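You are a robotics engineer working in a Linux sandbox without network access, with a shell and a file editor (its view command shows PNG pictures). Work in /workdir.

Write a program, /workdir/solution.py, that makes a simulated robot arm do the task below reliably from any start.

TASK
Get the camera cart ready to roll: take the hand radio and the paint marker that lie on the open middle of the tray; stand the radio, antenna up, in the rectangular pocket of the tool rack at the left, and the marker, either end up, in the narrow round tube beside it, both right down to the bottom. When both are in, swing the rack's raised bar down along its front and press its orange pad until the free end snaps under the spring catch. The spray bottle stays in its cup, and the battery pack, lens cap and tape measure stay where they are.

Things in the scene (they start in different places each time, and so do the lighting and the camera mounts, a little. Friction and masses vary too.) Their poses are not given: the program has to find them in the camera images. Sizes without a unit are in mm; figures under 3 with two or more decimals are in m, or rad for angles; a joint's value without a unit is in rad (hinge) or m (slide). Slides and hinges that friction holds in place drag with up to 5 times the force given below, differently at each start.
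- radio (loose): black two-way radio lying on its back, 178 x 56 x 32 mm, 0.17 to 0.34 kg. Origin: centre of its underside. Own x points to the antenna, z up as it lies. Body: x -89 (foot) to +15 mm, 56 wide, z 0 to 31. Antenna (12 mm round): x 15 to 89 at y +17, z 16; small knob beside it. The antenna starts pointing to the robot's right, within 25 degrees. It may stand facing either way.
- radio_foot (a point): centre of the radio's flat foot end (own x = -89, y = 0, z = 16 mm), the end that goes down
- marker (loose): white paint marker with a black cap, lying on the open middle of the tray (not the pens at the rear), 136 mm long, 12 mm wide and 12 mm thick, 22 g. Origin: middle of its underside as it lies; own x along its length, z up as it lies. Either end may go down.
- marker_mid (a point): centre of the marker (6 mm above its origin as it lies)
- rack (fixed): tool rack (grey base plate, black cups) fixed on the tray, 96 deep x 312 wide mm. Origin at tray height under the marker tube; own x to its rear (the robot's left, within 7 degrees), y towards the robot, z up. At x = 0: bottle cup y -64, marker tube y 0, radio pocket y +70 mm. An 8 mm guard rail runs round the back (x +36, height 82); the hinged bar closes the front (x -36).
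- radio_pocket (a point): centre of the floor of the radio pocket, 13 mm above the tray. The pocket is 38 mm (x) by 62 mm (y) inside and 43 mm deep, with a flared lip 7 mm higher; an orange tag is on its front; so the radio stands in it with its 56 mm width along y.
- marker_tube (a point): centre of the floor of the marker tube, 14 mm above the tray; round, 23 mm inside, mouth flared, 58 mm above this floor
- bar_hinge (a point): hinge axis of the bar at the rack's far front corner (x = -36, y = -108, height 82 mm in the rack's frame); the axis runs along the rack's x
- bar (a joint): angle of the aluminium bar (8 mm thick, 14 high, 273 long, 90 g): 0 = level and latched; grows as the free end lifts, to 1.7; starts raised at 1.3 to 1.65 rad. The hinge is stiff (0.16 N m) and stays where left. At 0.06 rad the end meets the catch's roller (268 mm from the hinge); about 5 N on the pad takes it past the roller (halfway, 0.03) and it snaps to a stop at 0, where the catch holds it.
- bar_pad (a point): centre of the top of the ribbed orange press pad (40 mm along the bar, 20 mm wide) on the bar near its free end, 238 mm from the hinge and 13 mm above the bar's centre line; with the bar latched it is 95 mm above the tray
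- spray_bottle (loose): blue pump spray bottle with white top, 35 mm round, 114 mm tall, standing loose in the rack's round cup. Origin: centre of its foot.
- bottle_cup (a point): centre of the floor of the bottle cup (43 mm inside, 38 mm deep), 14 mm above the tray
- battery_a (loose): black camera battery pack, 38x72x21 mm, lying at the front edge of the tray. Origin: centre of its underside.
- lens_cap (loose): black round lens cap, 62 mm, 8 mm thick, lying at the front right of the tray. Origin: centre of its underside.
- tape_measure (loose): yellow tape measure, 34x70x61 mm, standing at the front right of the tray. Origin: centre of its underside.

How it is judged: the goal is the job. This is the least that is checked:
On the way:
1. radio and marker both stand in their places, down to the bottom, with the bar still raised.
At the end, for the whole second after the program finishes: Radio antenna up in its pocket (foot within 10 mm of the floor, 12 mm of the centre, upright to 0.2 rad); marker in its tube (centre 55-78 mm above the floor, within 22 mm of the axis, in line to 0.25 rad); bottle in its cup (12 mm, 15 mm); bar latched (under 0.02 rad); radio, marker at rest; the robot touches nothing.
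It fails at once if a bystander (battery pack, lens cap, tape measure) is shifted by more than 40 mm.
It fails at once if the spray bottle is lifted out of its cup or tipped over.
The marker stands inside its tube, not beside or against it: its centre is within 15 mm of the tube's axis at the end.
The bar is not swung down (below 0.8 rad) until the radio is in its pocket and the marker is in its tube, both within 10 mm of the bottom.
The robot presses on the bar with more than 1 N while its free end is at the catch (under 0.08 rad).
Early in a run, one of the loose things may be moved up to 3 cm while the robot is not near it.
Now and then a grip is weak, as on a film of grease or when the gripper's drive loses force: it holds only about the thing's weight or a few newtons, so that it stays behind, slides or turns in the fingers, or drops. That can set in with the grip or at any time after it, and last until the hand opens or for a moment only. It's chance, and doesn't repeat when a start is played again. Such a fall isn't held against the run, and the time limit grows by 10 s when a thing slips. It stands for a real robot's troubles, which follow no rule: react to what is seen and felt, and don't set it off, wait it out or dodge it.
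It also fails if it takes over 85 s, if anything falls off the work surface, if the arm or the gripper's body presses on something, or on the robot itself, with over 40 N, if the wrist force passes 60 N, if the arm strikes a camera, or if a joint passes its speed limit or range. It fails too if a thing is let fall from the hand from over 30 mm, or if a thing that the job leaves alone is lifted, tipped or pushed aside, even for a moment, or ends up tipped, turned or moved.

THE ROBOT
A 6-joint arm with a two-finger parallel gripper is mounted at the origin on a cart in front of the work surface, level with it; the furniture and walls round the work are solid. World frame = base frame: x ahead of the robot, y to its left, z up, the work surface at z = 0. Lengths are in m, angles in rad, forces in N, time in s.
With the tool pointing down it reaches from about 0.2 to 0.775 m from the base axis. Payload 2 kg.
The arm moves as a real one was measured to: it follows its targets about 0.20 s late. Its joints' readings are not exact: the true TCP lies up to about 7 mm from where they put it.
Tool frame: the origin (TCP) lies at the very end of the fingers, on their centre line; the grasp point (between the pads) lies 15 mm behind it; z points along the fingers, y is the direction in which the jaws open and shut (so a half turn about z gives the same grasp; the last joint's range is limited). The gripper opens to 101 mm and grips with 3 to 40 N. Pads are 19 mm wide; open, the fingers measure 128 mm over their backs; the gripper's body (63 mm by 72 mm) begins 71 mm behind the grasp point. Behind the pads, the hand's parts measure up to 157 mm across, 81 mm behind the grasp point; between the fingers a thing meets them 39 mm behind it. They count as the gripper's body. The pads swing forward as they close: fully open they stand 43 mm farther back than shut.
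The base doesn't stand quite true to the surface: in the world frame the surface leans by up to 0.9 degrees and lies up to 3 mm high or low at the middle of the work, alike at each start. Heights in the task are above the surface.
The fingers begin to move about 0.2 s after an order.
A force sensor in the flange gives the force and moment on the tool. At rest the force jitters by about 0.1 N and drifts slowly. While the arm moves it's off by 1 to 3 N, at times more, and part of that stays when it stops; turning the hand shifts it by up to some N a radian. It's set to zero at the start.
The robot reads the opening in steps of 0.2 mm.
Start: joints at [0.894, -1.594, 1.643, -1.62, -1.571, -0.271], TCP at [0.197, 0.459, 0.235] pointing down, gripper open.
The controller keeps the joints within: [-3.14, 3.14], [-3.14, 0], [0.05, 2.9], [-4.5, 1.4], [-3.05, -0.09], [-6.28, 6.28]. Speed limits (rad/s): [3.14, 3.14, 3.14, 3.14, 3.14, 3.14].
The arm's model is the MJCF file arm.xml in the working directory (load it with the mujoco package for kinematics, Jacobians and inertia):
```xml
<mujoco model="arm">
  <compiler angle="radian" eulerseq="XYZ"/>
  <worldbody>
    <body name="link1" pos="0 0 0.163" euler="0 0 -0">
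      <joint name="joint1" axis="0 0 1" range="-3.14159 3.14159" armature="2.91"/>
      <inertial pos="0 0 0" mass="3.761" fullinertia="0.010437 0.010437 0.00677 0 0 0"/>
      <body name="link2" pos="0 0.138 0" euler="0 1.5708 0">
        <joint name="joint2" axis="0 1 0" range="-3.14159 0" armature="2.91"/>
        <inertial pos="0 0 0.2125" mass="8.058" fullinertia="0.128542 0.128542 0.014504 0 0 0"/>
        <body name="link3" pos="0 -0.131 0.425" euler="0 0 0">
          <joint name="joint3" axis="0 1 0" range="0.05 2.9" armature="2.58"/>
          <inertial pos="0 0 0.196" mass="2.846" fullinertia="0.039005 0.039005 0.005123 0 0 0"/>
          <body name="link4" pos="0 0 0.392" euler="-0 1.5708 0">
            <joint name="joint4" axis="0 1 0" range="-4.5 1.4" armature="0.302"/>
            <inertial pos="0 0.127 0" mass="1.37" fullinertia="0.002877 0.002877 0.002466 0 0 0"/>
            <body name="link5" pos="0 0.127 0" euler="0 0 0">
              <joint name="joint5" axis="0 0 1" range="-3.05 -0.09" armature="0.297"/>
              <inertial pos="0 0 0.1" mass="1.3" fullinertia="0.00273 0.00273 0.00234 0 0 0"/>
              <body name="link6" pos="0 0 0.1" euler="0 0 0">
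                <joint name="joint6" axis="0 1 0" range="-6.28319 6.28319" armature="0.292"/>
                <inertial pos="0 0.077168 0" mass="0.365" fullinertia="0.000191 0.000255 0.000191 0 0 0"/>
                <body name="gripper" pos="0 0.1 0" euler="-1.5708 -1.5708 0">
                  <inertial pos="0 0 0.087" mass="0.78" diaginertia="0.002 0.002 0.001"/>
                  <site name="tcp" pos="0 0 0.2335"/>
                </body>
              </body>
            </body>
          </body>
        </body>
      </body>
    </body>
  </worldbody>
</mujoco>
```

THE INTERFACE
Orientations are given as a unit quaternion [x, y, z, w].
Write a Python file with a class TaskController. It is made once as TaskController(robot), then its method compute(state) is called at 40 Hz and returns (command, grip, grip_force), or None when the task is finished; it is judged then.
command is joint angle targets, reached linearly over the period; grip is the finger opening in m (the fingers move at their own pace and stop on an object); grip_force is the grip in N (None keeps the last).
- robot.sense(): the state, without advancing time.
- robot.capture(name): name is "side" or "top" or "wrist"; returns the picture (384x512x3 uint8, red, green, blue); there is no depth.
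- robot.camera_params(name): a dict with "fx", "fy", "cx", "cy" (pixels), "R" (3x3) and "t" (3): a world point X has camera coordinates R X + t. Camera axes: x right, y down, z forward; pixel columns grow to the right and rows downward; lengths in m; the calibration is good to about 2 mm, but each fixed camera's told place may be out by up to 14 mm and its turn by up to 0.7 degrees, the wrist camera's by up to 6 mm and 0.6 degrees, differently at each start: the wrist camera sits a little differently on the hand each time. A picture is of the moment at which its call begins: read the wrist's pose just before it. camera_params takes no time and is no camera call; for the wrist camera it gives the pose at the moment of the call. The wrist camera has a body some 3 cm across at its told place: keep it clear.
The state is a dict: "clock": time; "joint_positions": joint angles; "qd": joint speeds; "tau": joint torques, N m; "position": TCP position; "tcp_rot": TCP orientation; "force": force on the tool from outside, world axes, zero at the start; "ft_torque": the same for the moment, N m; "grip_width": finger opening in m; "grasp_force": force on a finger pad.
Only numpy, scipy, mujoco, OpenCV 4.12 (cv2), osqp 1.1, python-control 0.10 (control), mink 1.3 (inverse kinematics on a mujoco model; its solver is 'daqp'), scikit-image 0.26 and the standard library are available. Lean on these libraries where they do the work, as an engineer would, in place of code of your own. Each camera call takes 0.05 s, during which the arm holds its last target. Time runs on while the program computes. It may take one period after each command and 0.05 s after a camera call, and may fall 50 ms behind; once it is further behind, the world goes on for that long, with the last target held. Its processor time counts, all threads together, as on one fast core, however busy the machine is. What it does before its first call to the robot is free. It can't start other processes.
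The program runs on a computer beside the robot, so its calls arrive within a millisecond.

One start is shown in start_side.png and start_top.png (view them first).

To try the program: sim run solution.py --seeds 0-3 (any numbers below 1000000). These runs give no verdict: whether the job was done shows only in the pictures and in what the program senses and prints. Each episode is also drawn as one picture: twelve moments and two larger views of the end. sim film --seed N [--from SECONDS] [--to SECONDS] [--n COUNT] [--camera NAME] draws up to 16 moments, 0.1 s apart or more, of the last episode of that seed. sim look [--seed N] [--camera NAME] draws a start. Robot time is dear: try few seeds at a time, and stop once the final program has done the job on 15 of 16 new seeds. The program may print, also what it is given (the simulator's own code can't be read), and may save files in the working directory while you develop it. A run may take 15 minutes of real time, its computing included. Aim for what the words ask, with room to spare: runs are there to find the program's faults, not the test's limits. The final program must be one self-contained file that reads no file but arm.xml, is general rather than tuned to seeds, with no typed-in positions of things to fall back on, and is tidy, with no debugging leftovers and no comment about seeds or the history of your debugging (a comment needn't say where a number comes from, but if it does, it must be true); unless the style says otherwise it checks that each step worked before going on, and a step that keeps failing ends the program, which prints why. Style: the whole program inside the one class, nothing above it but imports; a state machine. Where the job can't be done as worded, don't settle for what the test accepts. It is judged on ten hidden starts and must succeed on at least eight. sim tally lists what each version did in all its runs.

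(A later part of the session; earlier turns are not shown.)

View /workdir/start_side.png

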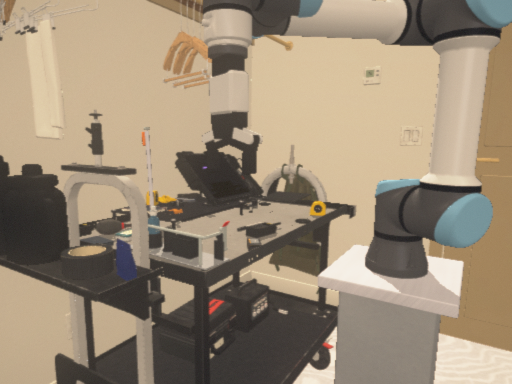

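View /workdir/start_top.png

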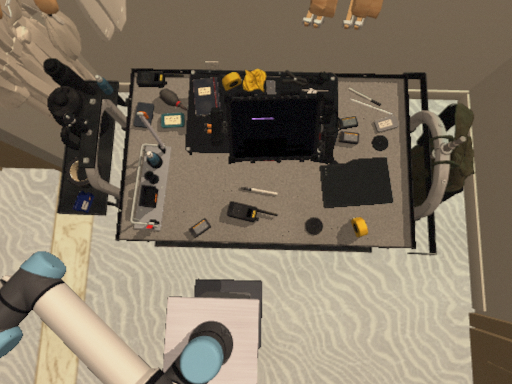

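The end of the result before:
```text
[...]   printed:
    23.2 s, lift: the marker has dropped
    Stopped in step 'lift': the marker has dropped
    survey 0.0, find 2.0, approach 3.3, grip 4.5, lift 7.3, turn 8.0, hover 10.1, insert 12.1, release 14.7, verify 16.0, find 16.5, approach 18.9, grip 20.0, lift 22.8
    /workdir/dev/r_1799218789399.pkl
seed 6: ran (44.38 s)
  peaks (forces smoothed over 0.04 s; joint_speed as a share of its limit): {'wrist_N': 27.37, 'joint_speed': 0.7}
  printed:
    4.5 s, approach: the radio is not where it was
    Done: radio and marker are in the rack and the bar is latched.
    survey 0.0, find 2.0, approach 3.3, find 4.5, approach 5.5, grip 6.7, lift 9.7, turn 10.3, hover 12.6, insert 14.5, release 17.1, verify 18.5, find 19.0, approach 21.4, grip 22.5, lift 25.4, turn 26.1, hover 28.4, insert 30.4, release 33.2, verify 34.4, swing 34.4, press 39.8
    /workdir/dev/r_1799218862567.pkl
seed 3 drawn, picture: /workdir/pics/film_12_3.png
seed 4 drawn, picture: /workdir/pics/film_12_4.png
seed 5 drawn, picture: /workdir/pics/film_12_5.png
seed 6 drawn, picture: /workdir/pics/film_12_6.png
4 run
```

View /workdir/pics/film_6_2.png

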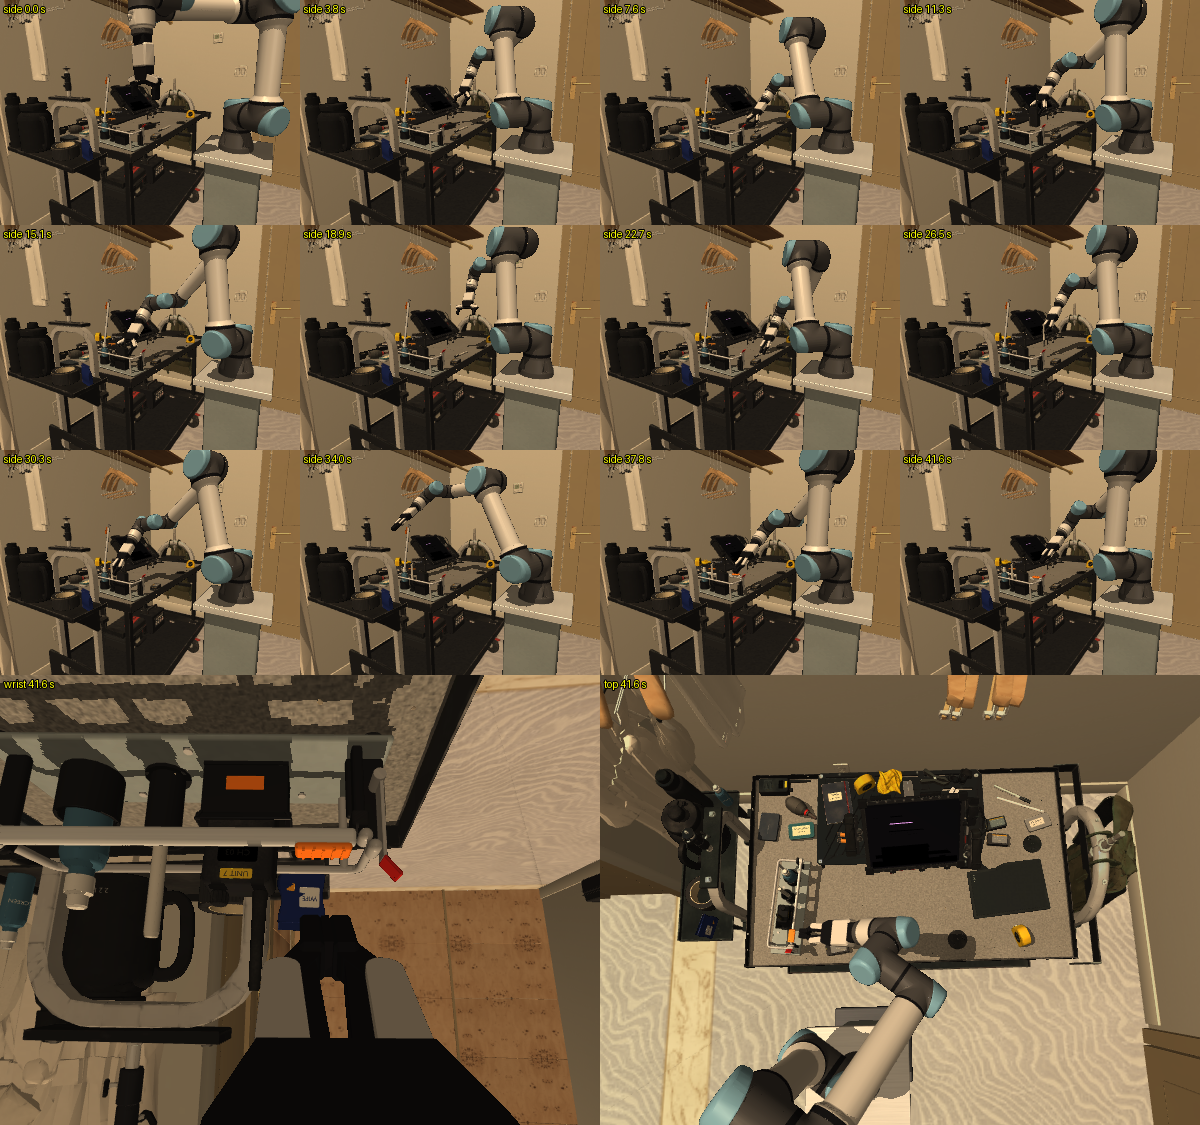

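```bash
cd /workdir/dev; python tr.py 789399 21.9 24 2; python - <<'E'
from show import *
ims=[]
import v as vv
def one(a,sel):
    L,V,F,m=rl(a);draw(V,F,sel,cols=len(sel));return cv2.imread('/tmp/t.png')
cv2.imwrite('/tmp/t.png',np.vstack([one('667805',[3,4,5,6]),one('861794',[3,4,5,6]),one('789399',[11,12,13,14]),one('681214',[10,16,17,18])]))
E
```

View /tmp/t.png

```text
21.90 grip [ 438.5 -101.5    7.3] [-0.2 -3.8  0.2] w 30.0 gf 0.0
21.95 grip [ 438.5 -101.6    8.2] [ 0.1 -4.9 -0.2] w 30.0 gf 0.0
22.05 grip [ 438.5 -101.6    8.8] [ 0.3 -4.5 -0.1] w 30.0 gf 0.0
22.10 grip [ 438.5 -101.5    8.8] [ 0.2 -4.5 -0.3] w 30.0 gf 0.0
22.15 grip [ 438.5 -101.6    8.8] [-0.  -4.1  0.2] w 30.0 gf 0.0
22.20 grip [ 438.5 -101.8    8.8] [ 0.4 -4.4 -0.4] w 30.0 gf 0.0
22.25 grip [ 438.4 -102.2    8.8] [ 0.2 -4.  -0. ] w 30.0 gf 0.0
22.30 grip [ 438.5 -102.6    8.8] [ 0.2 -3.7 -0.3] w 30.0 gf 0.0
22.35 grip [ 438.4 -102.7    8.8] [ 0.2 -3.9 -0.1] w 30.0 gf 0.0
22.40 grip [ 438.4 -102.7    8.8] [-0.1 -4.   0. ] w 30.0 gf 0.0
22.45 grip [ 438.4 -102.7    8.8] [ 0.  -3.9 -0.1] w 30.0 gf 0.0
22.50 grip [ 438.4 -102.7    8.8] [-0.1 -4.1  0.1] w 30.0 gf 0.0
22.55 grip [ 438.4 -102.7    8.8] [-0.2 -4.  -0.2] w 24.9 gf 0.0
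22.60 grip [ 438.4 -102.7    8.8] [ 0.  -4.   0.3] w 18.6 gf 0.0
22.65 grip [ 438.4 -102.7    8.8] [-0.2 -4.  -0.1] w 12.3 gf 0.0
22.70 grip [ 438.6 -102.7    9. ] [-1.  -4.   6.6] w 8.6 gf 35.2
22.75 grip [ 438.5 -102.7    9. ] [-0.4 -4.4  5.6] w 8.6 gf 35.0
22.80 lift [ 438.6 -102.7    9. ] [-0.4 -4.5  5.6] w 8.6 gf 35.0
22.90 lift [ 438.5 -102.7    8.9] [-0.3 -4.4 -0.5] w 10.1 gf 13.5
22.95 lift [ 438.4 -102.7    8.8] [-0.2 -4.2 -0.4] w 10.8 gf 2.1
23.00 lift [ 438.4 -102.7    9.1] [ 0.  -4.3 -1.2] w 11.0 gf 0.8
23.05 lift [ 438.3 -102.6   10.5] [-0.  -4.6 -2. ] w 11.0 gf 0.7
23.10 lift [ 438.3 -102.5   14.1] [-0.  -4.9 -2.7] w 11.0 gf 0.5
23.15 lift [ 438.3 -102.6   20. ] [-1.1 -4.2 -1.5] w 10.5 gf 0.0
23.20 lift [ 438.4 -102.7   26.3] [-0.8 -3.5  0.4] w 3.6 gf 0.0
3 find radio 4 sup 0.99 pos [ 0.4474 -0.2222 -0.0005] d [-1.   3.8 -0.5] [-0.   0.   4.2]
4 approach radio 4 sup 0.47 pos [ 0.4384 -0.2214 -0.0006] d [ 0.3 -9.  -0.1] [ 0.  -0.  -0.3]
5 find radio 4 sup 0.99 pos [ 0.4369 -0.2415  0.0014] d [-1.7  1.8  1.4] [-0.  -0.   3.9]
6 approach radio 4 sup 0.99 pos [ 0.4356 -0.2407  0.0011] d [-0.6 -1.3 -0.3] [ 0.1 -0.2  0. ]
3 find radio 4 sup 1.00 pos [ 0.4515 -0.1555 -0.001 ] d [-0.1 -1.2 -1. ] [-0.   0.   2.4]
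4 approach radio 4 sup 0.11 pos [ 0.4456 -0.1568 -0.0011] d [ 2.1 -5.6 -0.1] [ 0. -0. -1.]
5 find radio 4 sup 1.00 pos [ 0.4426 -0.14    0.0001] d [-0.2  0.3  0.1] [-0.   0.   2.2]
6 approach radio 4 sup 0.95 pos [ 0.4417 -0.1386 -0.0005] d [-1.2 -1.1 -0.6] [ 0.  -0.1 -0. ]
11 find marker 2 sup 0.98 pos [ 0.4389 -0.0954 -0.0011] d [ 8.2  0.6 -1.1] [-0. -0. -1.]
12 approach marker 2 sup 0.98 pos [ 0.4384 -0.0941 -0.0016] d [-1.3 -0.5 -0.4] [ 0.  -0.1 -0.2]
13 grip marker 2 sup 0.96 pos [ 0.4383 -0.0952  0.0013] d [ 1.2 -0.1 -0. ] [ 0.  -0.1  0.2]
14 grip marker 2 sup 0.95 pos [ 0.4385 -0.0944  0.0012] d [-0.9  0.1 -0.1] [ 0.  -2.  -0.1]
10 verify radio 4 sup 0.78 pos [0.5118 0.2232 0.1049] d [ 1.7 -1.5  6. ] [-0.1 -6.4 -0.8]
16 turn marker 2 sup 0.62 pos [ 0.4784 -0.0941  0.097 ] d [-0.2  0.3  0.1] [ 0.  -0.5  0.3]
17 hover marker 9 sup 0.98 pos [0.5821 0.2049 0.0017] d [-0.4 -0.4 -1.6] [-0.1  0.1  0. ]
17 hover marker 2 sup 0.69 pos [0.5779 0.2115 0.1565] d [-0.1  0.2  0.3] [ 0.  -1.   0.1]
18 verify marker 4 sup 0.75 pos [0.511  0.2248 0.1007] d [-0.8 -0.1  4.3] [-0.  -3.6  0. ]
18 verify marker 2 sup 0.42 pos [0.5822 0.211  0.0853] d [ 1.6 -1.9 -0.1] [ 0.   0.1 -0.2]
18 verify marker 2 sup 0.00 pos [0.5869 0.2104 0.0833] d [0. 0. 0.] [-0. -0.  0.]
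18 verify marker 2 sup 0.29 pos [0.5824 0.2154 0.0827] d [-0.1  3.1  0.2] [-0.6 -0.2  6.1]
18 verify marker 2 sup 0.39 pos [0.5829 0.2174 0.0822] d [ 0.1 -1.8 -0. ] [-0.  -0.   0.2]
18 verify marker 2 sup 0.41 pos [0.5802 0.2161 0.0826] d [-0.2 -3.9 -0.3] [ 0.7  0.5 -6. ]
18 verify marker 2 sup 0.00 pos [0.5738 0.2119 0.0829] d [-0.  0.  0.] [0. 0. 0.]
18 verify marker 2 sup 0.00 pos [0.5751 0.207  0.0837] d [0. 0. 0.] [-0. -0.  0.]
18 verify marker 2 sup 0.36 pos [0.5814 0.2019 0.0833] d [-0.4 -2.   2.4] [-0.  -2.3 -0.6]
18 verify marker 2 sup 0.37 pos [0.5812 0.2058 0.0839] d [-0.2  3.2  0.5] [ 0.6 -0.4  5.6]
```

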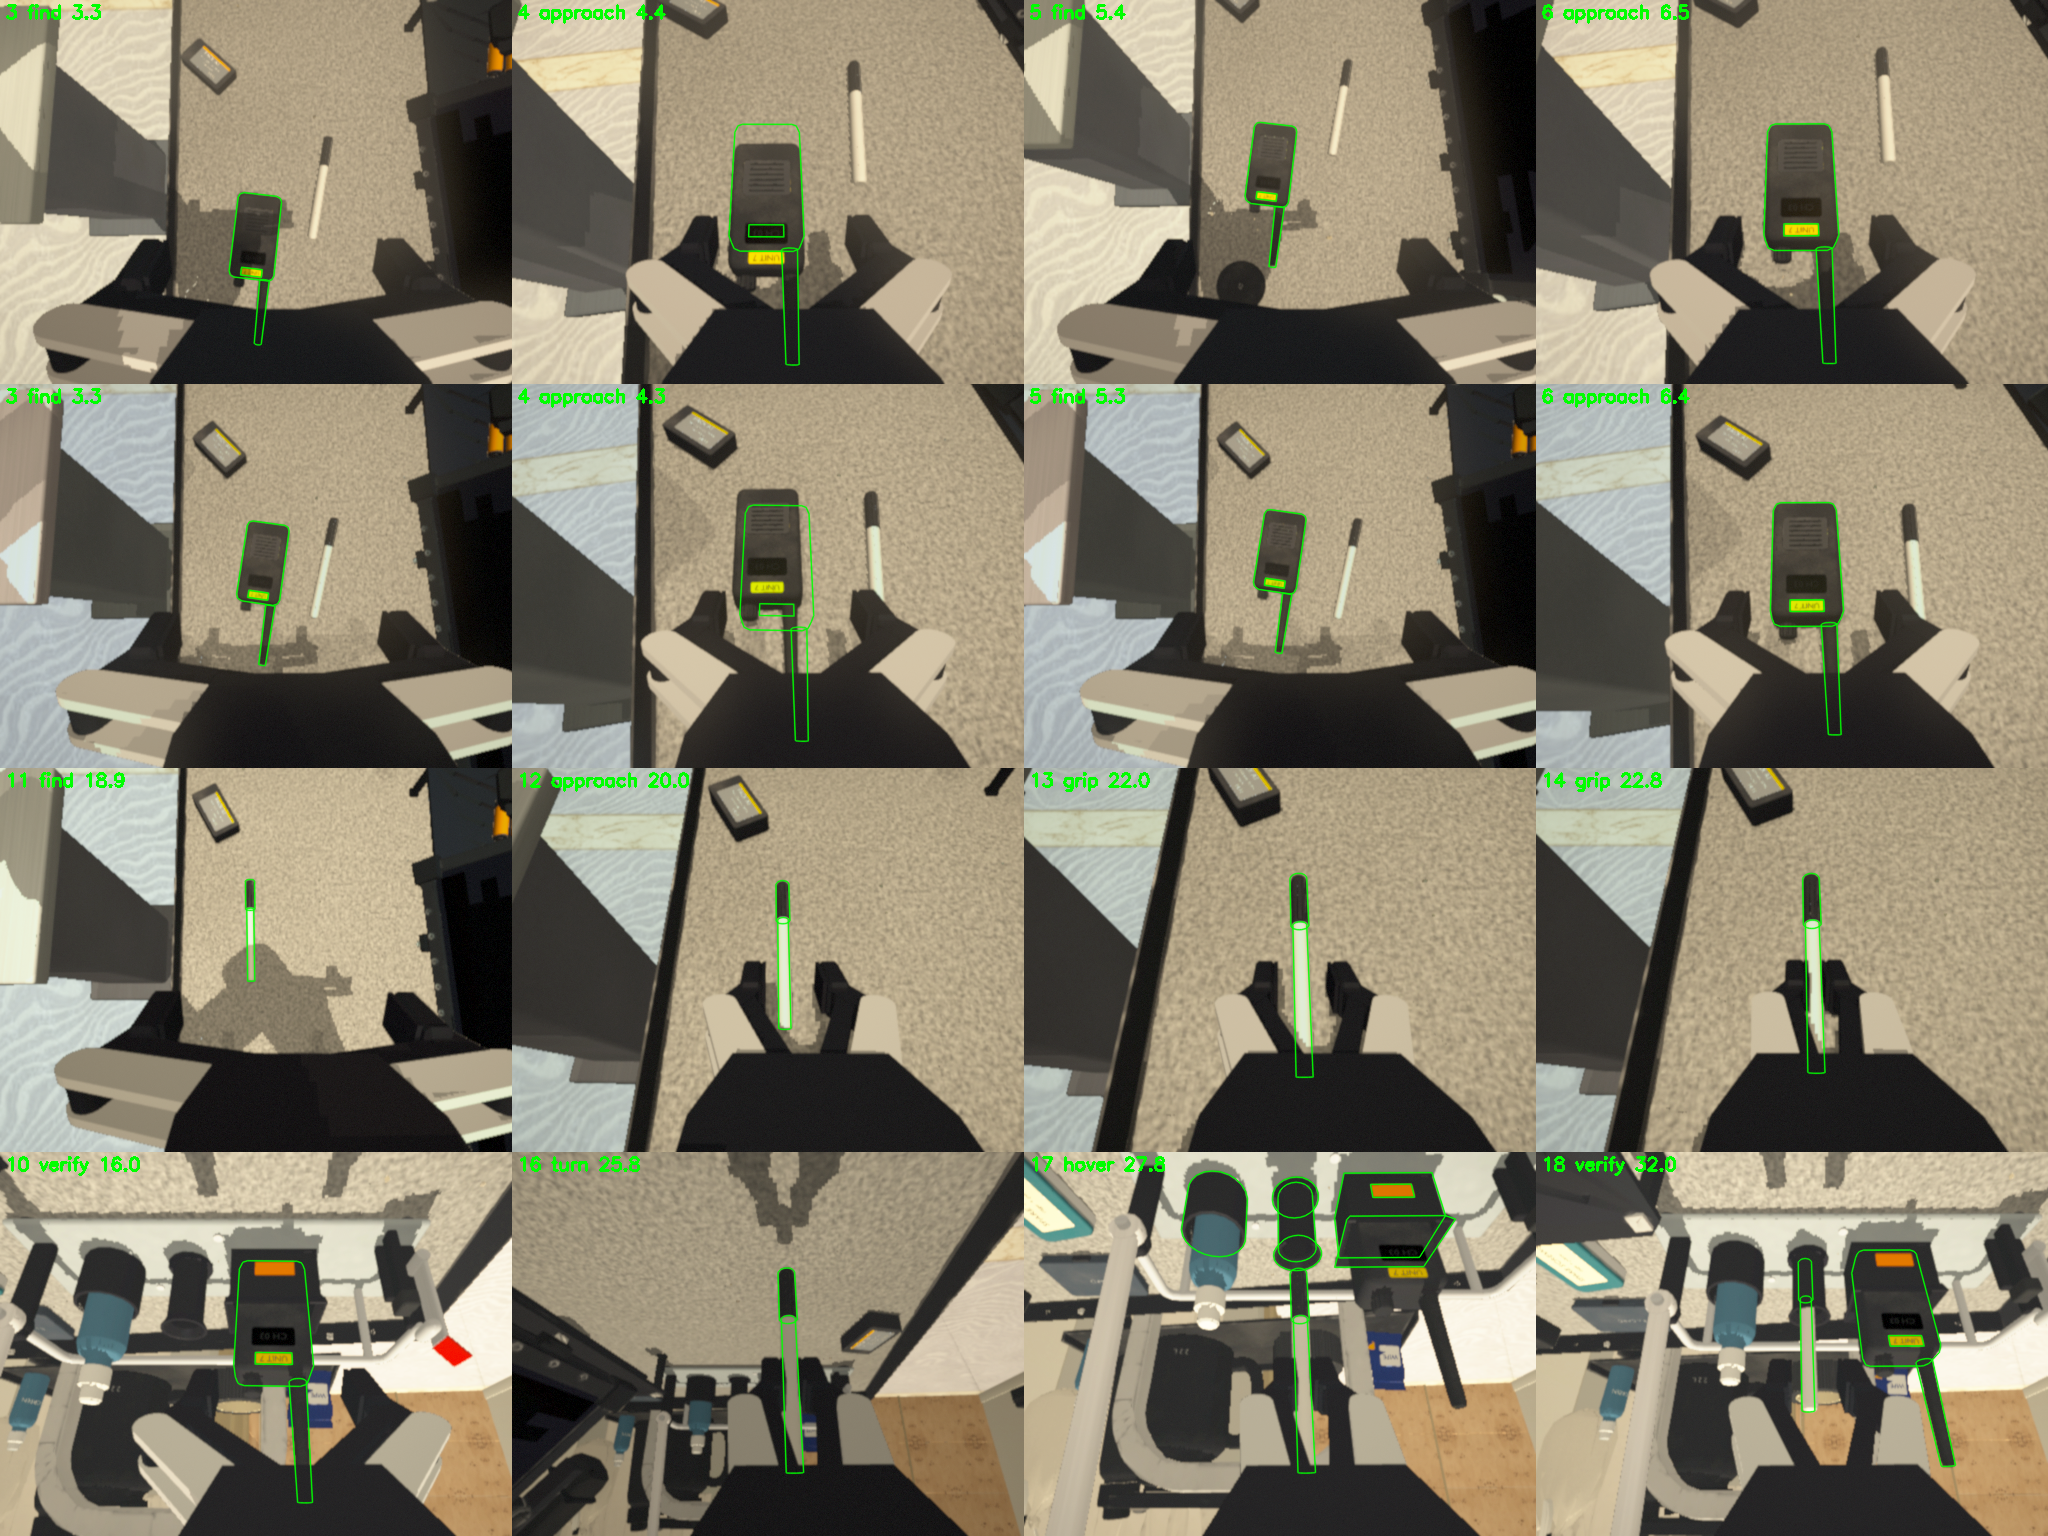

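```bash
cd /workdir; cat > dev/ed.py <<'E'
s=open('/workdir/solution.py').read()
def rep(a,b):
    global s
    assert a in s,a
    s=s.replace(a,b)
def between(a,b,new):
    global s
    i=s.index(a);j=s.index(b,i);s=s[:i]+new+s[j:]
def save(): open('/workdir/solution.py','w').write(s)
E
cd dev; python - <<'E'
from ed import *
between("    def state_find(","    # ------------------------------------------------------------------ motion",'''    def state_find(self):
        """Looks over the tray for the thing in turn."""
        item = self.item
        way_out = [self.clear_of_rack(0.02)] if self.near_rack(0.12) else []
        for y in sorted((-0.17, 0.0, -0.28), key=lambda y: abs(y + 0.05 - item.last_y)):
            lookout = self.hand_pose((self.MIDDLE[0] - 0.02, y, self.SAFE_HEIGHT), np.pi / 2, 0.5)
            self.grip = self.OPEN
            yield from self.move(way_out + [lookout], 0.45)
            way_out = []
            found = self.search(self.look(), item)
            if found:
                item.pose = found.pose
                item.last_y = found.pose[1, 3]
                return "approach"
        raise self.Trouble(f"the {item.name} is not to be seen on the tray", "verify" if item.seat is not None else "find")

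    def state_approach(self):
        """Brings the open hand over the thing and measures it again from close by."""
        item = self.item
        self.choose_grasp(item)
        self.grip = self.span + 2 * item.gap
        ready = self.shift((0, 0, 0.02)) @ item.pose @ self.grasp @ self.shift((0, 0, -0.05))
        path = [ready]
        if self.is_standing(item.pose) and self.tool()[2, 3] > ready[2, 3] + 0.03:
            path.insert(0, ready @ self.shift((0, 0, (self.SAFE_HEIGHT - ready[2, 3]) / ready[2, 2])))
        yield from self.move(path, 0.35)
        item.pose = self.measure_again(item, 1.5)
        return "grip"

    def state_grip(self):
        """Goes down round the thing, feeling for the tray if it lies flat, and closes the fingers."""
        item = self.item
        goal = item.pose @ self.grasp
        flat = abs(item.pose[2, 2]) > 0.8
        tray = (item.pose @ item.centre)[2] - item.centre[2]
        drop = self.lowest_fingertip(goal) - tray if flat else 0.0
        yield from self.move([self.shift((0, 0, 0.014 - drop)) @ goal], 0.15)
        touched = yield from self.feel(self.shift((0, 0, -drop - 0.007 * flat)) @ goal, 0.016, 3.5)
        error = self.lowest_fingertip(self.tool()) - tray
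        if touched and (error > 0.007 or not flat):
            item.gap = max(item.gap - 0.003, 0.004)
            yield from self.back_off()
            raise self.Trouble(f"the fingers met something beside the {item.name}", "find")
        if touched:
            item.pose = self.shift((0, 0, error)) @ item.pose
        yield from self.move([item.pose @ self.grasp], 0.05)
        try:
            item.pose = self.measure_again(item, 0.3 if touched else 2)
        except self.Trouble:
            yield from self.back_off()
            raise
        yield from self.move([item.pose @ self.grasp], 0.05)
        self.grip, self.grip_force = self.span - 0.010, self.GRIP_FORCE
        yield from self.fingers_still()
        if abs(self.state["grip_width"] - self.span + 0.002) > 0.003:
            raise self.Trouble(f"the fingers missed the {item.name}", "withdraw")
        self.held = np.linalg.inv(self.tool()) @ item.pose
        self.held[1, 3] -= (self.held @ item.centre)[1]
        self.first_held = self.held
        self.first_seen = self.fit_in_hand(self.look(), self.held).pose
        return "lift" if self.leaning else "rearrange"

    def state_lift(self):
        yield from self.move([self.shift((0, 0, 0.025)) @ self.target()], 0.15, settle=False)
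        yield from self.wait(0.15)
        self.check_hold(self.look())
        return "turn"

    def state_turn(self):
        """Stands the thing upright, low over the open tray."""
        goal = self.shift((0, 0, 0.028)) @ self.upright_at_home() @ np.linalg.inv(self.held)
        raised = self.target()
        raised[2, 3] = max(raised[2, 3], goal[2, 3] - 0.035)
        yield from self.move([raised, goal], 0.25, settle=False)
        yield from self.wait(0.25)
        self.check_hold(self.look())
        return "carry"

    def state_carry(self):
        """Brings the thing over its place, rising only just before the rack."""
        item = self.item
        item.seat = self.seat_pose()
        before = self.shift(-self.rack[:3, 0] * 0.085)
        hover = self.over_seat(item.depth + 0.014)
        low = self.shift(-self.rack[:3, 0] * 0.04) @ before @ self.over_seat(0.017)
        yield from self.move([low, before @ hover, hover], 0.22)
        return "aim"

    def state_aim(self):
        """Measures the rack and the thing in the hand in one picture."""
        view = self.look()
        self.measure_rack(view, [(self.item.shape, view.tool @ self.held)])
        self.check_hold(view, at_rack=True)
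        return "insert"

    def state_insert(self):
        item = self.item
        aligned = self.over_seat(item.depth + 0.008)
        aligned[2, 3] = min(aligned[2, 3], self.target()[2, 3])
        yield from self.move([aligned], 0.05)
        blocked = yield from self.feel(self.over_seat(0.006), 0.035, 7.0, give=True)
        if not blocked:
            yield from self.feel(self.shift((0, 0, -0.011)) @ self.target(), 0.012, 4.0, give=True)
        height = (np.linalg.inv(self.rack) @ self.tool() @ self.held @ item.foot)[2] - item.floor[2]
        if height > 0.020:
            yield from self.move([self.shift((0, 0, item.depth + 0.014 - height)) @ self.target()], 0.08)
            item.snags += 1
            raise self.Trouble(f"the {item.name} caught {height * 1000:.0f} mm above the floor",
                               "aim" if item.snags % 2 else "set_down")
        yield from self.let_go()
        return "verify"

    def state_verify(self):
        """Checks that everything put away so far stands at the bottom of its place."""
        lookout = self.rack @ self.hand_pose(self.item.floor + (-0.04, 0, 0.115), 0, self.LEAN, np.pi)
        self.grip = min(self.grip, self.span + 0.03)
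        way_in = [] if self.near_rack(0.1) else [self.shift(-self.rack[:3, 0] * 0.1 + (0, 0, 0.06)) @ lookout]
        yield from self.move(way_in + [lookout], 0.25)
        view = self.look()
        if not self.radio_seated(view):
            self.todo = [self.radio] + [item for item in self.todo if item is not self.radio]
            self.item = self.radio
            raise self.Trouble("the radio is not standing in its pocket", "find")
        if self.item is self.marker and not self.marker_seated(view):
            raise self.Trouble("the marker is not standing in its tube", "find")
        self.todo.remove(self.item)
        if not self.todo:
            return "swing"
        self.item = self.todo[0]
        return "find"

    def state_swing(self):
        """Pushes the bar down by its pad with the shut fingers, to just above the catch."""
        self.grip = 0.0
        start = self.bar_angle + 0.04
        aside = self.shift(-self.rack[:3, 0] * 0.06)
        yield from self.move([self.clear_of_rack(0.0), aside @ self.on_pad(start)], 0.35, settle=False)
        yield from self.move([self.on_pad(start)], 0.15)
        yield from self.move([self.on_pad(angle) for angle in np.linspace(start, 0.11, 24)], 0.15)
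        return "press"

    def state_press(self):
        """Presses the bar past the roller, feels for the stop, and looks where the pad is."""
        stopped = yield from self.feel(self.on_pad(0.015), 0.015, 20.0)
        if not stopped:
            yield from self.feel(self.shift((0, 0, -0.009)) @ self.target(), 0.008, 7.0)
        raised = self.shift((0, 0, 0.02)) @ self.target()
        yield from self.move([raised, raised @ self.shift((0, 0, -0.06))], 0.15)
        self.bar_angle = self.measure_bar(self.look())
        if self.bar_angle > 0.02:
            self.bar_angle = min(self.bar_angle + 0.1, self.BAR_MAX)
            raise self.Trouble("the bar is not latched", "swing")
        return "done"

    # ------------------------------------------------------------------ recovery states

    def state_set_down(self):
        """Puts a badly held thing back on the tray, so that it can be gripped afresh."""
        item = self.item
        self.mind_grip = False
        path = []
        if self.near_rack(0.07):
            path = [self.shift((0, 0, 0.03)) @ self.target(), self.clear_of_rack(0.03, 0.12)]
        low = not path and self.tool()[2, 3] < (item.pose @ self.grasp)[2, 3] + 0.035
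        rest = item.pose
        if not low and item is self.marker:
            # Lightly held and drawn backwards, the marker lies down however it has turned.
            rest = self.lying_pose(item, self.MIDDLE[0], self.MIDDLE[1] - 0.06)
            path.append(self.shift((0, 0.14, 0.11)) @ rest @ self.grasp)
        elif not low:
            if self.roll_of(self.tool()) > np.pi / 2:
                rest = self.upright_at_home()
            path.append(self.shift((0, 0, 0.035)) @ rest @ np.linalg.inv(self.held))
        if path:
            yield from self.move(path, 0.22)
        goal = rest @ np.linalg.inv(self.held)
        if item is self.marker:
            self.grip_force = 3.0
            if not low:
                yield from self.move([self.shift((0, 0.01, 0.012)) @ goal], 0.1)
        yield from self.feel(self.shift((0, 0, -0.002)) @ goal, 0.025, 8.0)
        yield from self.let_go()
        yield from self.back_off()
        item.pose = rest
        return "approach"

    def state_withdraw(self):
        """Takes the empty hand away from a thing that it has lost."""
        self.item.last_y = self.tool()[1, 3]
        at_rack = self.near_rack(0.03) and self.item.seat is not None
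        yield from self.let_go()
        yield from self.back_off()
        return "verify" if at_rack else "find"

    def state_rearrange(self):
        """Moves a thing pinched from above to where the leaning grasp has room."""
        item = self.item
        self.mind_grip = False
        place = item.home if item.home is not None else self.lying_pose(item, *self.home_spot(item.pose))
        centre = (place @ item.centre)[:3]
        centre[2] = (item.pose @ item.centre)[2]
        yaw = np.angle(complex(*place[:2, 0]) / complex(*item.pose[:2, 0]))
        lifted = self.shift((0, 0, 0.026)) @ self.target()
        moved = self.shift(centre - (item.pose @ item.centre)[:3]) @ lifted
        pivot = self.shift(centre + (0, 0, 0.026))
        turned = pivot @ self.turn((0, 0, yaw)) @ np.linalg.inv(pivot) @ moved
        path = [lifted, moved, turned]
        if self.span < item.width:
            # A radio on its side is leaned towards the robot, so that it goes flat when let go.
            axis = place[:3, 0] * -np.sign(place[1, 0])
            path.append(pivot @ self.turn(0.65 * axis) @ np.linalg.inv(pivot) @ turned)
        yield from self.move(path, 0.2)
        yield from self.feel(self.shift((0, 0, -0.032)) @ self.target(), 0.025, 5.0)
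        yield from self.let_go()
        yield from self.back_off()
        item.last_y = centre[1]
        item.moves += 1
        if item.moves >= self.TRIES:
            raise self.Trouble(f"the {item.name} will not lie where it can be gripped", None)
        return "find"

    # ------------------------------------------------------------------ handling

    def choose_grasp(self, item):
        """Chooses the leaning grasp if there is room for it, or else a pinch from above."""
        self.span, self.leaning = item.width, True
        for side in (1, -1):
            self.grasp = self.leaning_grasp(item, side)
            goal = item.pose @ self.grasp
            if goal[2, 2] < -0.6 and goal[1, 2] > 0.45 and self.has_room(goal, item):
                if item.home is None:
                    item.home = item.pose
                return
        self.leaning = False
        if not self.is_standing(item.pose):
            flat = abs(item.pose[2, 2]) > 0.7
            self.span = item.width if flat else 2 * item.centre[2]
            tips = (item.pose @ item.centre)[:3] - (0, 0, item.centre[2] - item.pinch if flat else 0.002)
            for sign in sorted((1, -1), key=lambda sign: sign * item.pose[1, 0]):
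                heading = np.arctan2(sign * item.pose[1, 0], sign * item.pose[0, 0])
                goal = self.hand_pose(tips, heading, 0) @ self.shift((0, 0, self.setback(self.span)))
                if self.has_room(goal, item):
                    self.grasp = np.linalg.inv(item.pose) @ goal
                    return
        raise self.Trouble(f"there is no room to grip the {item.name} where it is", None)

    def leaning_grasp(self, item, side):
        """The fingers point at the foot, coming from the thing's top (side 1) or its back (-1)."""
        tips = self.shift(item.foot[:3] + (item.reach, 0, side * item.tip_height))
        hand = self.hand_pose((0, 0, 0), np.pi, self.LEAN)
        if side < 0:
            hand = self.turn((np.pi, 0, 0)) @ hand
        return tips @ hand @ self.shift((0, 0, self.setback(item.width)))

    def has_room(self, goal, item):
        """Whether the open hand at this pose is clear of the rack and of what stands behind the work area."""
        opening = self.span + 2 * item.gap
        half, tip = 500 * opening, -1000 * self.setback(opening)
        points = self.apply(goal, np.vstack([
            self.box((-10, 10), (-half - 14, half + 14), (tip,)),
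            self.box((-14, 14), (-half - 31, 0, half + 31), (tip - 35, -90)),
            self.box((-36, 36), (-36, 0, 36), (-90, -150, -230, -330)),
            self.box((95,), (-30, 5), (-155, -190))]))
        x, y, z = points.T
        blocked = (y < 0.12) & (x > self.AREA_X[1] + 0.7 * np.maximum(z - 0.09, 0))
        x, y, z = self.apply(np.linalg.inv(self.rack), points).T
        blocked |= (x > -0.052) & (z < 0.015)
        blocked |= (x > -0.03) & (z < 0.20)
        blocked |= (x > -0.052) & (((y > 0.14) & (z < 0.12)) | ((y < -0.02) & (z < 0.37)))
        return not blocked.any()

    def lowest_fingertip(self, tool):
        corners = self.box((-1000 * self.PAD_HALF, 1000 * self.PAD_HALF), (0,), (-1000 * self.setback(self.grip),))
        return self.apply(tool, corners)[:, 2].min()

    @staticmethod
    def is_standing(pose):
        return pose[2, 0] > 0.7

    def home_spot(self, pose):
        """The point of the open middle that is nearest to a thing with this pose."""
        return np.clip((pose @ self.item.centre)[:2], np.subtract(self.MIDDLE, (0.04, 0.09)),
                       np.add(self.MIDDLE, (0.04, 0.06)))

    def lying_pose(self, item, x, y):
        """The thing flat on the tray with its foot towards the rack."""
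        tray = item.home[2, 3] if item.home is not None else self.rack[2, 3]
        return self.shift((x, y, tray)) @ self.turn((0, 0, -np.pi / 2)) @ self.shift((-item.centre[0], 0, 0))

    def upright_at_home(self):
        item = self.item
        pose = self.seat_pose()
        pose[:3, 3] += np.r_[self.home_spot(item.home), item.home[2, 3]] - (pose @ item.foot)[:3]
        return pose

    def seat_pose(self):
        """The held thing's pose at the bottom of its place, turned so that the hand leans out over the tray."""
        upright = self.turn((0, 0, 0 if self.grasp[2, 2] < 0 else np.pi)) @ self.turn((0, -np.pi / 2, 0))
        return self.rack @ self.shift(self.item.floor) @ upright @ self.shift(-self.item.foot[:3])

    def over_seat(self, height):
        """The tool pose that holds the thing's foot this high over the floor of its place."""
        return self.shift(self.rack[:3, 2] * height) @ self.seat_pose() @ np.linalg.inv(self.held)

    def near_rack(self, distance):
        return (np.linalg.inv(self.rack) @ self.tool())[0, 3] > -distance

    def clear_of_rack(self, rise, distance=0.06):
        return self.shift(-self.rack[:3, 0] * distance + (0, 0, rise)) @ self.target()

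    def on_pad(self, angle):
        """The tool pose at which the shut fingers' lower edge rests on the bar's pad."""
        along = self.PAD_RADIUS - 0.005 * np.sin(2 * min(angle, np.pi / 2))
        edge = self.bar_pose(angle) @ (0, along, self.PAD_HEIGHT + 0.013 * np.sin(angle), 1)
        return self.rack @ self.hand_pose(edge[:3], 0, self.BAR_LEAN, np.pi) @ self.shift((-self.PAD_HALF, 0, 0))

    def bar_pose(self, angle):
        return self.shift((-0.036, -0.108, 0.082)) @ self.turn((angle, 0, 0))

    def let_go(self):
        self.held, self.mind_grip = None, True
        self.grip, self.grip_force = self.span + 0.016, self.GRIP_FORCE
        yield from self.fingers_still()

    def fingers_still(self):
        yield from self.wait(0.25)
        widths = []
        while len(widths) < 5 or (np.ptp(widths[-4:]) > 0.0003 and len(widths) < 60):
            widths.append(self.state["grip_width"])
            yield

    def back_off(self):
        yield from self.move([self.target() @ self.shift((0, 0, -0.06))], 0.2)

    def check_hold(self, view, at_rack=False):
        """Updates the thing's pose in the hand; a clear change means that the grip is weak.

        Over its place, a thing that has only slid downwards is still fit to be put in.
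        """
        item = self.item
        scenery = [(self.rack_shape, self.rack)] if at_rack else []
        for slide in np.arange(0, 0.025 if at_rack else 0.001, 0.006):
            guess = self.first_seen @ self.shift((-slide, 0, 0))
            found = self.fit_in_hand(view, guess, scenery)
            if found.support > 0.4 and np.linalg.norm((found.pose - guess) @ item.foot) < 0.005:
                self.held = found.pose @ np.linalg.inv(self.first_seen) @ self.first_held
                return
        raise self.Trouble(f"the {item.name} has slipped in the fingers", "set_down")

''')
between("        zero = np.array(self.state[\"force\"])\n        for self.q in path","    def feel(",'''        path += self.LEAD * np.gradient(path, self.DT, axis=0)
        limit = max(self.BUMP_FORCE, np.linalg.norm(self.state["force"]) + 12)
        for tick, self.q in enumerate(path):
            yield
            self.watch_grip()
            if np.linalg.norm(self.state["force"]) > limit:
                yield from self.retrace(path[:tick + 1])
                resume = "set_down" if self.held is not None else "find" if self.todo else "swing"
                raise self.Trouble("the hand bumped into something", resume if self.rack is not None else None)
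        self.q = knots[-1]
        if settle:
            yield from self.settle()

    def retrace(self, path):
        """Goes back a little along a path, from the point that the arm has reached."""
        reached = np.abs(path - self.state["joint_positions"]).max(axis=1).argmin()
        for self.q in np.repeat(path[max(reached - 10, 0):reached + 1][::-1], 2, axis=0):
            yield
        yield from self.settle()

    def settle(self):
        for _ in range(24):
            yield
            self.watch_grip()
            if np.abs(self.state["joint_positions"] - self.q).max() < 0.001:
                return

    def watch_grip(self):
        """Breaks off when the fingers close on nothing, or go slack short of the rack."""
        if self.held is None:
            return
        if self.state["grip_width"] < self.span - 0.006:
            self.held = None
            raise self.Trouble(f"the {self.item.name} has slipped out of the fingers", "withdraw")
        if self.mind_grip and self.state["grasp_force"] < 0.25 * self.GRIP_FORCE and not self.near_rack(0.06):
            raise self.Trouble(f"the grip on the {self.item.name} has gone weak", "set_down")

''')
rep("            self.watch(zero)\n","            self.watch_grip()\n")
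rep("        self.held = None            # pose of the gripped thing in the tool frame\n",'''        self.grasp = None           # planned pose of the tool in the thing's frame
        self.span = 0.0             # the thing's size between the pads
        self.leaning = True         # False for a pinch from above
        self.held = None            # pose of the gripped thing in the tool frame
        self.first_held = None      # that pose at the moment of gripping ...
        self.first_seen = None      # ... and as the camera saw it then
        self.mind_grip = True       # whether a slack grip breaks off a move
''')
rep("    BAR_LEAN =","    SAFE_HEIGHT = 0.21\n    BAR_LEAN =")
between("    def is_seated(","    def measure_bar",'''    def radio_seated(self, view):
        radio = self.radio
        middle = self.rack @ self.shift(radio.floor + (0, 0, radio.depth / 2))
        for lean in ((0, 0), (0, 0.08), (0, -0.08), (0.08, 0), (-0.08, 0)):
            guess = middle @ self.turn((*lean, 0)) @ np.linalg.inv(middle) @ radio.seat
            found = self.fit(view, radio.shape, guess, (2, 2, 4), (30, 30, 20), about=middle,
                             scenery=[(self.rack_shape, self.rack)], reaches=(6, 3, 2))
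            if found.support > 0.4 and np.linalg.norm((found.pose - radio.seat) @ radio.foot) < 0.009:
                radio.pose = found.pose
                return True
        return False

    def marker_seated(self, view):
        """Whether the white barrel shows inside the black tube's mouth, and not across its front."""
        def brightness(points):
            return cv2.remap(view.grey, np.float32(self.project(view, self.rack, points))[None], None, cv2.INTER_LINEAR)

        wall = brightness(self.box((-14,), range(-8, 9, 2), range(25, 55, 4)))
        mouth = brightness(self.rod(2, (0, 0), (69, 3), (69, 6), (69, 9)))
        white = 1.5 * np.percentile(wall, 25) + 25
        return np.mean(mouth > white) > 0.2 and np.mean(wall > white) < 0.15

''')
rep("if found.support < 0.6:\n            raise self.Trouble(f\"the {item.name} is not where","if found.support < 0.55:\n            raise self.Trouble(f\"the {item.name} is not where")
rep('''        return SimpleNamespace(pose=moved(x), support=np.sum(np.abs(misses(x)) < 1.5) / edges.sought)
''','''        matched = edges.normals[np.abs(misses(x)) < 1.5]
        lengthwise = np.linalg.eigh(edges.sought.T @ edges.sought)[1][:, 0]
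        ends = [np.sum(np.abs(normals @ lengthwise) > 0.7) for normals in (matched, edges.sought)]
        return SimpleNamespace(pose=moved(x), support=min(len(matched) / len(edges.sought), (ends[0] + 1) / (ends[1] + 1)))
''')
rep("the outline that was matched.\n","the outline that was matched,\n        or of its short ends if that is less.\n")
rep("np.zeros(0))], 0","np.zeros(0), np.zeros((0, 2)))], 0")
rep("        found, sought = [(np.zeros((0, 3)), np.zeros((0, 2)), np.zeros((0, 2)), np.zeros(0), np.zeros((0, 2)))], 0","        found = [(np.zeros((0, 3)), np.zeros((0, 2)), np.zeros((0, 2)), np.zeros(0), np.zeros((0, 2)))]")
rep("            sought += len(points)\n","")
rep("np.clip(contrast[seen], 0.3, 1.0)))","np.clip(contrast[seen], 0.3, 1.0), normals))")
rep("points, pixels, normals, weights = (","points, pixels, normals, weights, sought = (")
rep("gap=0.009, reach=0.065, tip_height=-0.005, pivot=0.012,","gap=0.009, reach=0.065, tip_height=-0.005, pivot=0.012, pinch=0.004,")
rep('width=0.012, gap=0.009, reach=0.076, tip_height=0.002, pivot=0.004,','width=0.011, gap=0.009, reach=0.076, tip_height=0.0024, pivot=0.004, pinch=0.002,')
rep("slack=0.08, headings=25, last_y=-0.15,","headings=25, **progress,")
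rep("slack=0.17, headings=45, last_y=-0.15,","headings=45, **progress,")
rep("        quarter = np.pi / 2\n","        quarter = np.pi / 2\n        progress = dict(pose=None, home=None, seat=None, last_y=self.MIDDLE[1], snags=0, moves=0)\n")
save()
E
cat > ev.py <<'E'
from rv import *
for a in sorted(glob.glob('dev/r_*.pkl'))[2:]:
    L,V,F,m=pickle.load(open(a,'rb'));out=[]
    for i,v in enumerate(V):
        w=view(v);c.rack=v['rack'];c.item=it=getattr(c,v['item'])
        fs=[f for f in F if f[0]==i and len(f[1])==len(it.shape)]
        if v['nm'] in('lift','turn','hover','aim') and fs:
            h=np.linalg.inv(v['tool'])@fs[0][2];sc=[(c.rack_shape,c.rack)] if v['nm'] in('hover','aim') else []
            r=[]
            for g in (h,h@c.shift((.012,0,0)),h@c.shift((.025,0,0)),c.shift((0,0,-.01))@c.turn((0,.3,0))@c.shift((0,0,.01))@h):
                f=c.fit_in_hand(w,g,sc);r.append('%.2f/%.0f'%(f.support,1000*np.linalg.norm((f.pose-g)@it.foot)))
            out.append(v['item'][0]+v['nm']+' '+' '.join(r))
        if v['nm'] in('approach','find') and fs and v['held'] is None:
            f=c.fit(w,it.shape,fs[-1][3],(5,5,2),(5,5,50));out.append('%s%s %.2f'%(v['item'][0],v['nm'][:3],f.support))
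        if v['nm']=='verify':
            c.grasp=c.leaning_grasp(c.radio,1);c.item=c.radio;c.radio.seat=c.seat_pose()
            b=lambda P:cv2.remap(w.grey,np.float32(c.project(w,c.rack,P))[None],None,1)
            wall=b(c.box((-14,),range(-8,9,2),range(25,55,4)));mo=b(c.rod(2,(0,0),(69,3),(69,6),(69,9)))
            out.append('ver %s %s wall %d..%d mouth %s'%(c.radio_seated(w),c.marker_seated(w),np.percentile(wall,25),wall.max(),np.percentile(mo,[50,80,95]).round()))
    print(a[-10:],' | '.join(out))
E
python ev.py
```

```text
447971.pkl rfin 0.98 | rapp 1.00 | rlift 0.99/0 0.02/2 0.55/3 0.67/11 | rturn 0.88/1 0.02/2 0.55/3 0.66/10 | rhover 0.83/2 0.31/3 0.02/1 0.37/5 | ver True False wall 20..26 mouth [21. 24. 33.] | mfin 0.92 | mapp 0.88 | mlift 0.89/1 0.17/2 0.17/2 0.11/5 | mturn 0.65/1 0.11/2 0.11/1 0.11/4 | mhover 0.75/0 0.06/1 0.11/1 0.20/2 | ver True True wall 21..23 mouth [171. 182. 185.]
667805.pkl rfin 0.99 | rapp 0.15 | rfin 0.98 | rapp 0.99 | rlift 0.98/0 0.02/1 0.52/2 0.64/12 | rturn 0.95/1 0.31/3 0.43/3 0.60/11 | rhover 0.87/2 0.32/4 0.02/2 0.33/12 | ver True False wall 35..49 mouth [32. 36. 41.] | mfin 0.93 | mapp 0.82 | mlift 0.89/0 0.22/3 0.12/1 0.11/4 | mturn 0.59/1 0.11/2 0.06/1 0.21/4 | mhover 0.53/1 0.05/0 0.06/2 0.10/0 | ver True True wall 46..49 mouth [193. 208. 210.]
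681214.pkl rfin 0.89 | rapp 0.98 | rlift 1.00/0 0.02/2 0.57/3 0.64/11 | rturn 0.83/1 0.02/2 0.52/3 0.66/10 | rhover 0.79/2 0.29/4 0.55/1 0.36/2 | ver True False wall 20..25 mouth [23. 27. 29.] | mfin 0.93 | mapp 0.88 | mlift 0.88/0 0.11/2 0.11/2 0.16/4 | mturn 0.62/1 0.11/2 0.11/1 0.11/4 | mhover 0.69/0 0.11/2 0.11/1 0.20/1 | ver True True wall 20..21 mouth [152. 157. 158.]
789399.pkl rfin 0.98 | rapp 0.97 | rlift 0.97/1 0.01/1 0.44/3 0.60/16 | rturn 0.96/1 0.13/0 0.02/2 0.20/4 | rhover 0.80/2 0.32/1 0.25/1 0.25/1 | ver True False wall 14..18 mouth [19. 26. 32.] | mfin 0.99 | mapp 0.93
859675.pkl rfin 0.91 | rapp 0.23 | rfin 0.98 | rapp 1.00 | rlift 0.96/0 0.02/2 0.53/3 0.58/16 | rturn 0.97/1 0.02/2 0.44/3 0.60/16 | rhover 0.92/1 0.04/2 0.57/2 0.34/12 | ver True False wall 19..24 mouth [24. 29. 35.] | mfin 0.98 | mapp 0.94 | mlift 0.88/1 0.16/3 0.12/2 0.16/4 | mturn 0.58/1 0.11/1 0.06/2 0.16/3 | mhover 0.67/0 0.11/3 0.06/2 0.20/3 | ver True True wall 25..27 mouth [162. 164. 165.]
861794.pkl rfin 1.00 | rapp 0.06 | rfin 1.00 | rapp 0.95 | rlift 0.99/0 0.01/1 0.43/3 0.59/16 | rturn 0.87/1 0.08/2 0.41/3 0.58/14 | rhover 0.84/2 0.34/1 0.54/1 0.31/1 | ver True False wall 25..36 mouth [27. 32. 36.] | mfin 0.86 | mapp 0.92 | mlift 0.88/0 0.17/3 0.06/3 0.16/6 | mturn 0.59/0 0.11/2 0.12/1 0.10/4 | mhover 0.70/0 0.06/0 0.06/2 0.30/1 | ver True True wall 33..37 mouth [152. 161. 164.]
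862567.pkl rfin 1.00 | rapp 0.24 | rfin 0.98 | rapp 1.00 | rlift 1.00/1 0.02/2 0.02/2 0.67/11 | rturn 0.99/1 0.26/3 0.02/2 0.68/11 | rhover 0.90/2 0.65/3 0.53/2 0.37/11 | ver True False wall 19..25 mouth [23. 28. 33.] | mfin 1.00 | mapp 0.98 | mlift 0.88/1 0.06/2 0.05/2 0.15/4 | mturn 0.57/1 0.06/2 0.11/1 0.15/3 | mhover 0.70/0 0.12/3 0.06/2 0.25/1 | ver True True wall 19..21 mouth [172. 186. 187.]
```

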